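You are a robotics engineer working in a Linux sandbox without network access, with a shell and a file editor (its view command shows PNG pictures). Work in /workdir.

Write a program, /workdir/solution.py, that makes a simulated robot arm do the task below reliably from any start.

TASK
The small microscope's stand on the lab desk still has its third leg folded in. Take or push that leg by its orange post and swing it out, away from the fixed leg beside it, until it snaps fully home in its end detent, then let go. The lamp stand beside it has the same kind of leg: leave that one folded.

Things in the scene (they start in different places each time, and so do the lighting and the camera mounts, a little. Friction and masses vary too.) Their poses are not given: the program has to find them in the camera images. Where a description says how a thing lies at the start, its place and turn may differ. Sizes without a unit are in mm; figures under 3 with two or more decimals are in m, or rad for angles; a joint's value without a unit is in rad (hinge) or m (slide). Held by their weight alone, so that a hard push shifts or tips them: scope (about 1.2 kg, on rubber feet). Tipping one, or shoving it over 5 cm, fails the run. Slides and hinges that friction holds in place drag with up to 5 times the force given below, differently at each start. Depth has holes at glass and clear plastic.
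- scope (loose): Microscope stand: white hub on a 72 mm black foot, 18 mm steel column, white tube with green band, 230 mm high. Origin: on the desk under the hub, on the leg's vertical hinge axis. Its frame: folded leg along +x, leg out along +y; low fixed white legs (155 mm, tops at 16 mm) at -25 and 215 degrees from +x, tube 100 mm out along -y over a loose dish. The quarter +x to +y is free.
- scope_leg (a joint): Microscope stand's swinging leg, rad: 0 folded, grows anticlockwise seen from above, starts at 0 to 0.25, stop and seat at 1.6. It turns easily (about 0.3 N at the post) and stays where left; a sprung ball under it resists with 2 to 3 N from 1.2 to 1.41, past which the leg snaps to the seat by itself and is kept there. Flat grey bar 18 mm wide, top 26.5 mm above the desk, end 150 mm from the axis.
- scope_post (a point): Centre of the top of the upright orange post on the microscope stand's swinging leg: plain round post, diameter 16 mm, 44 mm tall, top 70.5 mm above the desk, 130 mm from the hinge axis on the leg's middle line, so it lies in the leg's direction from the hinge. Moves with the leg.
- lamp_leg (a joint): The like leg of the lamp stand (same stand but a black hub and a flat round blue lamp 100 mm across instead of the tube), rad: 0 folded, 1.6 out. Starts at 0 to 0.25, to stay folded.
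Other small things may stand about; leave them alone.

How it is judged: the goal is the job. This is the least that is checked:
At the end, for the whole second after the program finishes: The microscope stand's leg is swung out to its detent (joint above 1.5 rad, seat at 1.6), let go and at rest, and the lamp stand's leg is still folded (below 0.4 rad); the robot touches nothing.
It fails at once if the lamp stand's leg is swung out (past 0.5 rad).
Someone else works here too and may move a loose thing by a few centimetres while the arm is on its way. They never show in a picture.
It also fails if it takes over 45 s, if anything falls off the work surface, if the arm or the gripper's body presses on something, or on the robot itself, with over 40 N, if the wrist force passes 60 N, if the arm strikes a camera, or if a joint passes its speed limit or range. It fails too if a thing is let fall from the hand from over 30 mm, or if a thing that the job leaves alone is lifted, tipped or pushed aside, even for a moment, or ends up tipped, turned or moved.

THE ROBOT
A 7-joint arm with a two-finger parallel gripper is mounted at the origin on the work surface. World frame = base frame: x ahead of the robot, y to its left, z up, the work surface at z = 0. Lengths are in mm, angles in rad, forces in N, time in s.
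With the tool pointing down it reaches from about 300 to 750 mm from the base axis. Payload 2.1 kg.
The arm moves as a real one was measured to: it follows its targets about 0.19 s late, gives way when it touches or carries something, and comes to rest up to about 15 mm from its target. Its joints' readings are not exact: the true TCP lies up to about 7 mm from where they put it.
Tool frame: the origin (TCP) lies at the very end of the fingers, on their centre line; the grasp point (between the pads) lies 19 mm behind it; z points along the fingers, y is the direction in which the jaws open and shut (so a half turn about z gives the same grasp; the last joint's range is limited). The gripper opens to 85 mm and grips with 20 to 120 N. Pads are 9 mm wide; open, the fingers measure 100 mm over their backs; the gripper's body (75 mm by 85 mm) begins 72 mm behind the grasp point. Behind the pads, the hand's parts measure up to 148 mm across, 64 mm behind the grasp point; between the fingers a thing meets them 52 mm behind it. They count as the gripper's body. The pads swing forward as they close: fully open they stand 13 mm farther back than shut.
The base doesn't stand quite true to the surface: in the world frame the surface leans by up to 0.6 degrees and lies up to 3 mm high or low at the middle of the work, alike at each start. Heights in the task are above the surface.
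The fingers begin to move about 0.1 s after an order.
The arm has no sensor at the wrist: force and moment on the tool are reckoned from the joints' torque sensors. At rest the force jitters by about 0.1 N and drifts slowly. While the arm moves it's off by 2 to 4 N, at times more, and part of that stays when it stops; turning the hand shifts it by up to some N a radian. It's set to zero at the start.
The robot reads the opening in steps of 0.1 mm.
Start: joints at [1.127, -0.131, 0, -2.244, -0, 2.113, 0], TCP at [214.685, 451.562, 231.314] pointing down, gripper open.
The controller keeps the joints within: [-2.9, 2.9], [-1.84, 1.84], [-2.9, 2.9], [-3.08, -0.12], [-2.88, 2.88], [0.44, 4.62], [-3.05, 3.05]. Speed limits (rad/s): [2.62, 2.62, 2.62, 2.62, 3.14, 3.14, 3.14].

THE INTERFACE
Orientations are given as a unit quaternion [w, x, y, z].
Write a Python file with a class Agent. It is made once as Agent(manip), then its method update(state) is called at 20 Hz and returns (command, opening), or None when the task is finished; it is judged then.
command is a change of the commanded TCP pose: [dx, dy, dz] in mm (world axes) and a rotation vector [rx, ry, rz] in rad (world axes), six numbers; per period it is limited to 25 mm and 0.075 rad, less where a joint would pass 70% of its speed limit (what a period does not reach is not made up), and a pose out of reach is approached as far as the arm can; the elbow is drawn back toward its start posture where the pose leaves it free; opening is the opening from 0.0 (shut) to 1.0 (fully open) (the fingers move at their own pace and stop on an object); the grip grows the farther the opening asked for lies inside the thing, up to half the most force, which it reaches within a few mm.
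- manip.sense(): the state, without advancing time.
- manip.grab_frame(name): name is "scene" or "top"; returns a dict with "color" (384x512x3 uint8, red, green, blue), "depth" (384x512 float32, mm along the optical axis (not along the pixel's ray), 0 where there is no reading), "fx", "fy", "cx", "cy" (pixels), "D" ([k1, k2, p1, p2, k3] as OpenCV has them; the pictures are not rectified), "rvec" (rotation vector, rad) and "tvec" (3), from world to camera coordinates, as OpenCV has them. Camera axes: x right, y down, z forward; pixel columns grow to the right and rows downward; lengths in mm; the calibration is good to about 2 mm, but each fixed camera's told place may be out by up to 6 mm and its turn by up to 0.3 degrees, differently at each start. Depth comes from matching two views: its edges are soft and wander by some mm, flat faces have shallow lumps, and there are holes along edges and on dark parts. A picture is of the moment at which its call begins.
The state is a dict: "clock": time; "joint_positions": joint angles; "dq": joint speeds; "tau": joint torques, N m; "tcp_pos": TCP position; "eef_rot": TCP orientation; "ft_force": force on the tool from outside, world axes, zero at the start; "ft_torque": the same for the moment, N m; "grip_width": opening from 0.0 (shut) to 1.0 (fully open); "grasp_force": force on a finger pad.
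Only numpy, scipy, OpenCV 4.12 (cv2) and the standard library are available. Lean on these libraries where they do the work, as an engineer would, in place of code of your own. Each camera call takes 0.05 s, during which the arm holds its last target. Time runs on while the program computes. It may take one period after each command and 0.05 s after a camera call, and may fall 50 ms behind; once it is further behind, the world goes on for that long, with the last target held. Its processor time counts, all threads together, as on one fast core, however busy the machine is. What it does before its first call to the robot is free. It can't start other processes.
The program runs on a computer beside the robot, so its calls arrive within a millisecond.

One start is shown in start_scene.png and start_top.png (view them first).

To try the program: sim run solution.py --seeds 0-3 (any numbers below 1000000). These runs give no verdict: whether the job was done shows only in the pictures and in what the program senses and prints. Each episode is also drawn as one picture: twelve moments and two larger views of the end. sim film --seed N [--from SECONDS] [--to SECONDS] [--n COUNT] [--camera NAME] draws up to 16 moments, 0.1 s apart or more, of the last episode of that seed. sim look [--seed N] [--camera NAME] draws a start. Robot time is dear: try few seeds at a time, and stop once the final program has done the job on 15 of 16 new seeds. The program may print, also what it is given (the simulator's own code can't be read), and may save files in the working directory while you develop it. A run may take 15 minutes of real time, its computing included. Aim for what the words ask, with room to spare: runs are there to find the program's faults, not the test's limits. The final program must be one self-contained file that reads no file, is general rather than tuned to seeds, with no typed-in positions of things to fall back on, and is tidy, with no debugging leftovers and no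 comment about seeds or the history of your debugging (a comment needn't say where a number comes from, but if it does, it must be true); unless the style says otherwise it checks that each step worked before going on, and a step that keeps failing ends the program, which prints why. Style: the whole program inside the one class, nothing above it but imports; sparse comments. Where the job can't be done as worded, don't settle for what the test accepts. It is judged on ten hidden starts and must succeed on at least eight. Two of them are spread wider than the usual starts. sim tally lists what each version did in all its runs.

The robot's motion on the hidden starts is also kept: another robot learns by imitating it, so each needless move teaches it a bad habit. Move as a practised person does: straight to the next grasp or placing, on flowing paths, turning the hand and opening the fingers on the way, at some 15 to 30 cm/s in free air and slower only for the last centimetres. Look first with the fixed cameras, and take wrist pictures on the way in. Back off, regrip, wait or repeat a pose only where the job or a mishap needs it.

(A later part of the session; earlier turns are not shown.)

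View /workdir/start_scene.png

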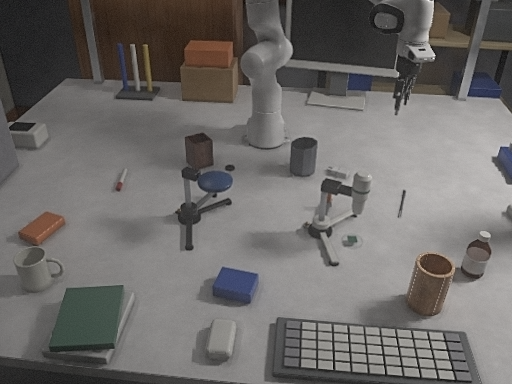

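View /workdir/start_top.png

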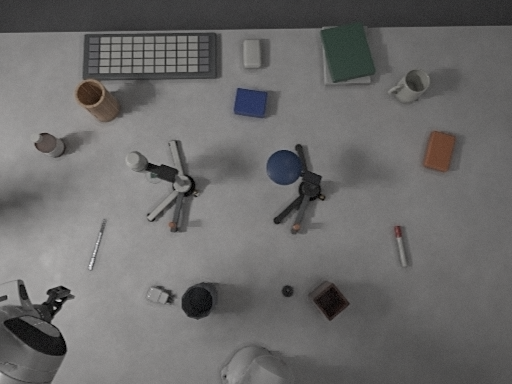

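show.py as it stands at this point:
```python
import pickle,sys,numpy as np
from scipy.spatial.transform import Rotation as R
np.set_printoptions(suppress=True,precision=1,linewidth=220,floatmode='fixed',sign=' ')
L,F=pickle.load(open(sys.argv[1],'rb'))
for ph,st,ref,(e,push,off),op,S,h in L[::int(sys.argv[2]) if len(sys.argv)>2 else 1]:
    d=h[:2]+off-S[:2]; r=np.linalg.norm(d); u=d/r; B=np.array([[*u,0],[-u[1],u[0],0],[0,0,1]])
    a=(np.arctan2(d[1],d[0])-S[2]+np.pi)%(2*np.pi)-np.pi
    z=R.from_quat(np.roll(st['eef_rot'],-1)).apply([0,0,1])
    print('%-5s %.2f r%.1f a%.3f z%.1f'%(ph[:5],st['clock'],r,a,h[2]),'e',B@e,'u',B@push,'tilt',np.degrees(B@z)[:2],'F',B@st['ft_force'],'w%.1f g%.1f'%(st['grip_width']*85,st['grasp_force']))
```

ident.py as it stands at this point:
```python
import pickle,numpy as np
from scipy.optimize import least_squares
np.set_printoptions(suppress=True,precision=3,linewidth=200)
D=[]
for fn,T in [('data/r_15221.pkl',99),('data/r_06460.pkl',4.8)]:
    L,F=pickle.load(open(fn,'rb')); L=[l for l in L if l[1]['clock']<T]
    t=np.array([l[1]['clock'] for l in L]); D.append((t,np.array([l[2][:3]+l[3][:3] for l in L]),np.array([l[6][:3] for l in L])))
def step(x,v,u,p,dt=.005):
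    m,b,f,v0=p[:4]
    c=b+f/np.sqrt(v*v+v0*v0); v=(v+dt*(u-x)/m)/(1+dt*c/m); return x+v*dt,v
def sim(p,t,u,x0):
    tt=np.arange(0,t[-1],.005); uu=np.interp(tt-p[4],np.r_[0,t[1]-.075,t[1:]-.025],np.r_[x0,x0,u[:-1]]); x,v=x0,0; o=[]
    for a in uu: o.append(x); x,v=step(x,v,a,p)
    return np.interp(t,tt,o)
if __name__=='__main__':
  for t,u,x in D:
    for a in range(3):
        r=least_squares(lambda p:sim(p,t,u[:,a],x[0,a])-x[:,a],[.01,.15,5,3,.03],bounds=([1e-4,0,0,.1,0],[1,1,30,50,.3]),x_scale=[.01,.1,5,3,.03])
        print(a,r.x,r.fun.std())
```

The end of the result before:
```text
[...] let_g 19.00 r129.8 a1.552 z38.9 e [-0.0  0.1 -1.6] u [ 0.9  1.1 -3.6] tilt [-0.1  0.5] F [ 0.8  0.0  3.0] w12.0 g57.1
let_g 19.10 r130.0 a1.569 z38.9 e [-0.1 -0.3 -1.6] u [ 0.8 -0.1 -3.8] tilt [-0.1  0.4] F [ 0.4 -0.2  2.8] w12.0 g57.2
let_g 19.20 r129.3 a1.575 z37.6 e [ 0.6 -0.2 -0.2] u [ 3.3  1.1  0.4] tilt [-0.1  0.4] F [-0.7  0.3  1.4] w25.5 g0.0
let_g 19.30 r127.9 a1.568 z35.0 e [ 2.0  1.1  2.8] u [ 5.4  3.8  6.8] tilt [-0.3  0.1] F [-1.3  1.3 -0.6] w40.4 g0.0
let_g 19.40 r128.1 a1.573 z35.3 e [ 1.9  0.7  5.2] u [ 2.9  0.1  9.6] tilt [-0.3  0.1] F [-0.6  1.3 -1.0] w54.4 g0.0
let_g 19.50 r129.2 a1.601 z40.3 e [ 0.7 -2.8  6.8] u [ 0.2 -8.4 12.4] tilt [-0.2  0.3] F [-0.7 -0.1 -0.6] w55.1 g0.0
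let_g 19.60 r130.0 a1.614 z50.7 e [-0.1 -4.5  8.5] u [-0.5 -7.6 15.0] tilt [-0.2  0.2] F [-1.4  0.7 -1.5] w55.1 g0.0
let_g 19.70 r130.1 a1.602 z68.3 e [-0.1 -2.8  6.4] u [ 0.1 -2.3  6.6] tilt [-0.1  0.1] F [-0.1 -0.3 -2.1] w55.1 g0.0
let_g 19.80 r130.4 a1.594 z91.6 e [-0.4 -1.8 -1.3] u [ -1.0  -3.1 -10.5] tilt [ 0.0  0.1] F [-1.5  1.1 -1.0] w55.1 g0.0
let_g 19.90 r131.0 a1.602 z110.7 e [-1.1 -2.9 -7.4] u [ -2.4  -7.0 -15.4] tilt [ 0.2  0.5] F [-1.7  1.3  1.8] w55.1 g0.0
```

```bash
cd /workdir; python show.py data/r_06460.pkl 1 | sed -n 64,100p | cut -c1-170; cat > ident.py <<'E'
import pickle,numpy as np,sys
from scipy.optimize import least_squares
from scipy.spatial.transform import Rotation as R
np.set_printoptions(suppress=True,precision=4,linewidth=200)
def simm(p,t,u,x0):
    m,b,f,d,bias=p; dt=.005
    tt=np.arange(0,t[-1],dt); ts=np.r_[t[1:]-.05,t[-1]]
    uu=np.interp(tt-d,np.c_[ts-.01,ts+.01].ravel(),np.c_[np.r_[x0,u[:-1]],u].ravel()); x,v=x0,0; o=[]
    for a in uu:
        o.append(x); c=b+f/(v*v+1)**.5; v=(v+dt*(a+bias-x)/m)/(1+dt*c/m); x+=v*dt
    return np.interp(t,tt,o)
cy=lambda P:np.c_[np.hypot(P[:,0],P[:,1]),500*np.arctan2(P[:,1],P[:,0]),P[:,2]]
for fn in sys.argv[1:]:
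    L,F=pickle.load(open(fn,'rb')); L=L[:-1]
    t=np.array([l[1]['clock'] for l in L]); u=cy(np.array([l[2][:3]+l[3][1] for l in L])); x=cy(np.array([l[6][:3] for l in L]))
    free=np.array([l[0] in('approach','review') for l in L])
    print(np.array([l[1]['joint_positions'] for l in L[::50]]))
    for a in range(3):
        r=least_squares(lambda p:(simm(p,t,u[:,a],x[0,a])-x[:,a])[free],[.005,.1,4,.08,0],bounds=([1e-4,0,0,0,-20],[1,1,30,.3,20]),x_scale=[.01,.1,5,.03,3])
        print(a,r.x,r.fun.std())
E
python ident.py data/r_15221.pkl data/r_06460.pkl
```

```text
appro 3.40 r134.0 a0.308 z41.8 e [ -5.0 -15.1   8.4] u [ -2.5 -20.5   5.8] tilt [ 1.0  1.1] F [ 4.6  3.8 -1.0] w55.1 g0.0
appro 3.45 r127.6 a0.287 z44.7 e [  1.8 -12.4   2.5] u [ 14.0 -13.5  -7.0] tilt [ 0.4  1.0] F [ 2.9  2.6 -0.3] w55.1 g0.0
appro 3.50 r126.5 a0.220 z48.0 e [ 7.2  5.0 -6.5] u [ 11.9   7.8 -13.4] tilt [-0.1  0.7] F [ 1.5  0.2 -1.2] w55.1 g0.0
appro 3.60 r130.0 a0.094 z47.5 e [ 2.4 12.4 -6.2] u [ 0.1 21.9 -7.0] tilt [-0.4 -0.2] F [ 1.0 -0.4  1.1] w55.1 g0.0
appro 3.65 r135.7 a0.074 z43.4 e [-3.9 15.1 -3.2] u [-11.1  14.2   3.4] tilt [-0.2 -0.3] F [ 4.3 -1.0  1.4] w55.1 g0.0
appro 3.70 r140.5 a0.091 z38.2 e [-8.9 12.8  1.1] u [-21.9   6.7  12.8] tilt [ 0.1 -0.1] F [ 5.1 -2.8 -1.6] w55.1 g0.0
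appro 3.75 r142.4 a0.138 z33.9 e [-10.7   6.7   5.0] u [-20.2  -1.7  17.4] tilt [ 0.5  0.2] F [ 6.2 -2.0 -2.7] w55.1 g0.0
appro 3.80 r139.8 a0.190 z32.2 e [-8.4 -0.2  6.2] u [-10.5 -15.4  13.7] tilt [ 0.7  0.3] F [ 6.2 -1.2 -2.6] w55.1 g0.0
appro 3.85 r133.4 a0.232 z33.8 e [-2.4 -5.6  4.3] u [  6.2 -17.0   3.7] tilt [ 0.4  0.3] F [ 4.3  1.1 -1.5] w55.1 g0.0
appro 3.90 r125.5 a0.253 z38.0 e [ 5.0 -8.3 -0.1] u [ 19.2 -10.8  -8.2] tilt [-0.1  0.1] F [ 3.9  2.6  0.3] w55.1 g0.0
appro 3.95 r119.0 a0.241 z42.3 e [11.4 -6.7 -4.5] u [ 23.8  -7.6 -15.0] tilt [-0.6 -0.1] F [ 2.0  2.7  1.1] w55.1 g0.0
appro 4.00 r117.8 a0.198 z43.9 e [12.6 -1.1 -6.1] u [ 15.5   9.1 -11.3] tilt [-0.8 -0.2] F [ 2.1  1.4  1.0] w55.1 g0.0
appro 4.05 r123.0 a0.154 z41.7 e [ 7.2  4.6 -4.0] u [-1.7 18.8 -0.3] tilt [-0.5 -0.3] F [ 1.2 -0.0  1.5] w55.1 g0.0
appro 4.10 r131.5 a0.130 z37.1 e [-1.5  7.7  0.5] u [-17.1  10.4  12.5] tilt [ 0.1 -0.2] F [ 3.1 -1.9 -0.3] w55.1 g0.0
appro 4.15 r139.1 a0.134 z32.4 e [-9.2  7.3  5.2] u [-24.8   5.6  18.0] tilt [ 0.7  0.1] F [ 5.8 -2.3 -0.5] w55.1 g0.0
appro 4.20 r141.6 a0.157 z30.0 e [-11.6   4.3   7.6] u [-22.4   2.3  18.0] tilt [ 1.1  0.2] F [ 5.9  0.4 -2.4] w55.1 g0.0
appro 4.25 r137.7 a0.184 z31.2 e [-7.6  0.8  6.3] u [-4.3 -4.8  8.7] tilt [ 0.9  0.1] F [ 7.0  0.4 -1.7] w55.1 g0.0
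grasp 4.30 r129.4 a0.205 z35.4 e [ 0.6 -2.0  2.2] u [14.8 -6.7 -2.0] tilt [ 0.3 -0.1] F [ 5.1  0.7 -0.9] w55.1 g0.0
grasp 4.35 r120.4 a0.220 z40.3 e [ 9.5 -3.9 -2.8] u [ 24.3  -7.7 -13.0] tilt [-0.5 -0.3] F [ 4.4  1.0 -0.6] w55.1 g0.0
grasp 4.40 r115.5 a0.220 z43.4 e [14.5 -4.0 -5.9] u [ 24.2  -7.6 -13.6] tilt [-0.9 -0.4] F [ 0.7  2.0  1.5] w55.1 g0.0
grasp 4.45 r117.6 a0.204 z42.9 e [12.4 -1.8 -5.4] u [13.2  3.9 -4.6] tilt [-0.8 -0.4] F [ 0.4  2.8  1.4] w49.1 g0.0
grasp 4.50 r125.2 a0.179 z39.0 e [ 4.8  1.5 -1.4] u [-5.3  9.8  6.1] tilt [-0.2 -0.3] F [ 0.3  1.1  1.6] w41.6 g0.0
grasp 4.55 r134.9 a0.157 z33.8 e [-5.0  4.3  3.7] u [-23.9   6.5  17.7] tilt [ 0.6 -0.1] F [ 4.2 -2.2 -0.4] w34.2 g0.0
grasp 4.60 r141.9 a0.149 z30.2 e [-12.0   5.3   7.4] u [-24.7   6.0  18.0] tilt [ 1.2  0.0] F [ 6.0 -0.1 -0.8] w26.7 g0.0
grasp 4.65 r142.3 a0.152 z29.9 e [-12.4   4.9   7.7] u [-19.9   9.0  14.9] tilt [ 1.2  0.0] F [ 9.0  1.4 -0.4] w19.2 g1.7
grasp 4.70 r139.2 a0.168 z31.6 e [-9.3  2.9  5.9] u [-8.1  2.8  8.0] tilt [ 1.2  0.0] F [ 9.5  1.0 -4.4] w11.8 g1.6
swing 4.75 r133.3 a0.188 z34.7 e [-3.3  0.2  2.8] u [ 6.8 -2.7  0.8] tilt [ 0.9 -0.1] F [ 7.7 -0.3 -4.3] w10.1 g4.1
let_g 4.80 r127.9 a0.214 z37.2 e [ 1.9 -2.9  0.3] u [12.7 -8.1 -1.5] tilt [ 0.5 -0.2] F [ 3.1 -1.1 -3.3] w10.1 g3.2
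let_g 4.85 r125.1 a0.236 z38.4 e [ 4.3 -5.2 -0.9] u [10.3 -9.6 -0.3] tilt [ 0.3 -0.1] F [ 1.9  0.7  1.1] w10.0 g0.7
let_g 4.90 r125.4 a0.239 z38.1 e [ 3.7 -5.1 -0.6] u [ 2.2 -4.3  3.8] tilt [ 0.2 -0.1] F [ 3.0  1.7  1.6] w10.0 g0.2
let_g 4.95 r127.8 a0.223 z36.6 e [ 1.0 -2.6  0.7] u [-6.5  4.6  8.4] tilt [ 0.3 -0.1] F [ 1.6  2.0 -0.3] w15.9 g0.0
let_g 5.00 r131.0 a0.197 z35.2 e [-2.4  1.1  2.2] u [-13.4  12.9  10.5] tilt [ 0.5 -0.1] F [ 4.1  1.9 -0.3] w23.4 g0.0
let_g 5.05 r132.7 a0.173 z34.7 e [-4.3  4.5  2.7] u [-11.1  14.4   9.0] tilt [ 0.6 -0.1] F [ 4.2 -0.9  0.4] w30.9 g0.0
let_g 5.10 r131.8 a0.165 z35.4 e [-3.7  5.8  2.4] u [-5.5 14.0  6.3] tilt [ 0.5 -0.1] F [ 4.6 -2.0 -0.1] w38.3 g0.0
let_g 5.15 r128.5 a0.176 z36.9 e [-0.5  4.4  1.7] u [ 5.2  5.5  4.1] tilt [ 0.3 -0.2] F [ 4.9 -2.0  0.7] w45.8 g0.0
let_g 5.20 r124.4 a0.205 z38.7 e [ 3.7  0.9  1.6] u [13.9 -5.3  4.5] tilt [-0.0 -0.3] F [ 3.4 -2.0  0.3] w53.3 g0.0
let_g 5.25 r121.4 a0.243 z40.3 e [ 6.6 -3.9  2.8] u [ 14.6 -12.9   8.8] tilt [-0.3 -0.2] F [ 3.6 -0.6 -0.2] w54.9 g0.0
[[ 1.127  -0.1307 -0.0001 -2.243  -0.      2.1126  0.    ]
 [ 0.8323  0.613  -0.2073 -1.6845  0.1353  2.2639  1.7204]
 [ 0.7196  0.5243 -0.0828 -1.6174  0.0567  2.1307  1.7875]
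 [ 0.5814  0.3987  0.0742 -2.0497 -0.0273  2.4424  1.1576]
 [ 0.4027  0.2018  0.0918 -2.2867 -0.0246  2.475   0.1819]
 [ 0.4421  0.1513  0.0381 -2.2713 -0.0247  2.4211  0.0666]]
0 [ 0.0001  0.1399  0.082   0.1528 -1.478 ] 3.084419543443804
1 [ 0.0135  0.1173  0.      0.0815 -1.3095] 2.017547418567853
2 [ 0.0101  0.1218  3.1455  0.095  -2.8989] 1.703508931405666
[[ 1.127  -0.1306 -0.0001 -2.243   0.      2.1126 -0.    ]
 [ 0.2623 -0.1661 -0.4204 -2.5055 -0.0913  2.3619  0.2254]
 [-0.0299  0.1556 -0.1984 -2.4721  0.0648  2.63    0.2425]
 [ 0.3895 -0.5232  0.1984 -2.523   0.0927  2.0101  0.0898]
 [ 0.5228 -0.4635 -0.0434 -2.5852 -0.0148  2.1164  0.0961]
 [-0.0435  0.1914 -0.1899 -2.4476  0.0714  2.6217  0.2237]
 [-0.4746  0.3907 -0.017  -2.1195  0.0073  2.5107 -1.3972]
 [-0.4835  0.3899  0.0046 -2.1078  0.0066  2.4977 -1.4841]]
0 [0.0001 0.1318 3.7373 0.1483 1.0069] 2.6996884358522504
1 [0.0092 0.1186 0.     0.0995 0.0442] 2.5621088361124533
2 [ 0.0097  0.1352  2.1577  0.1    -2.2397] 1.8299541014704461
```

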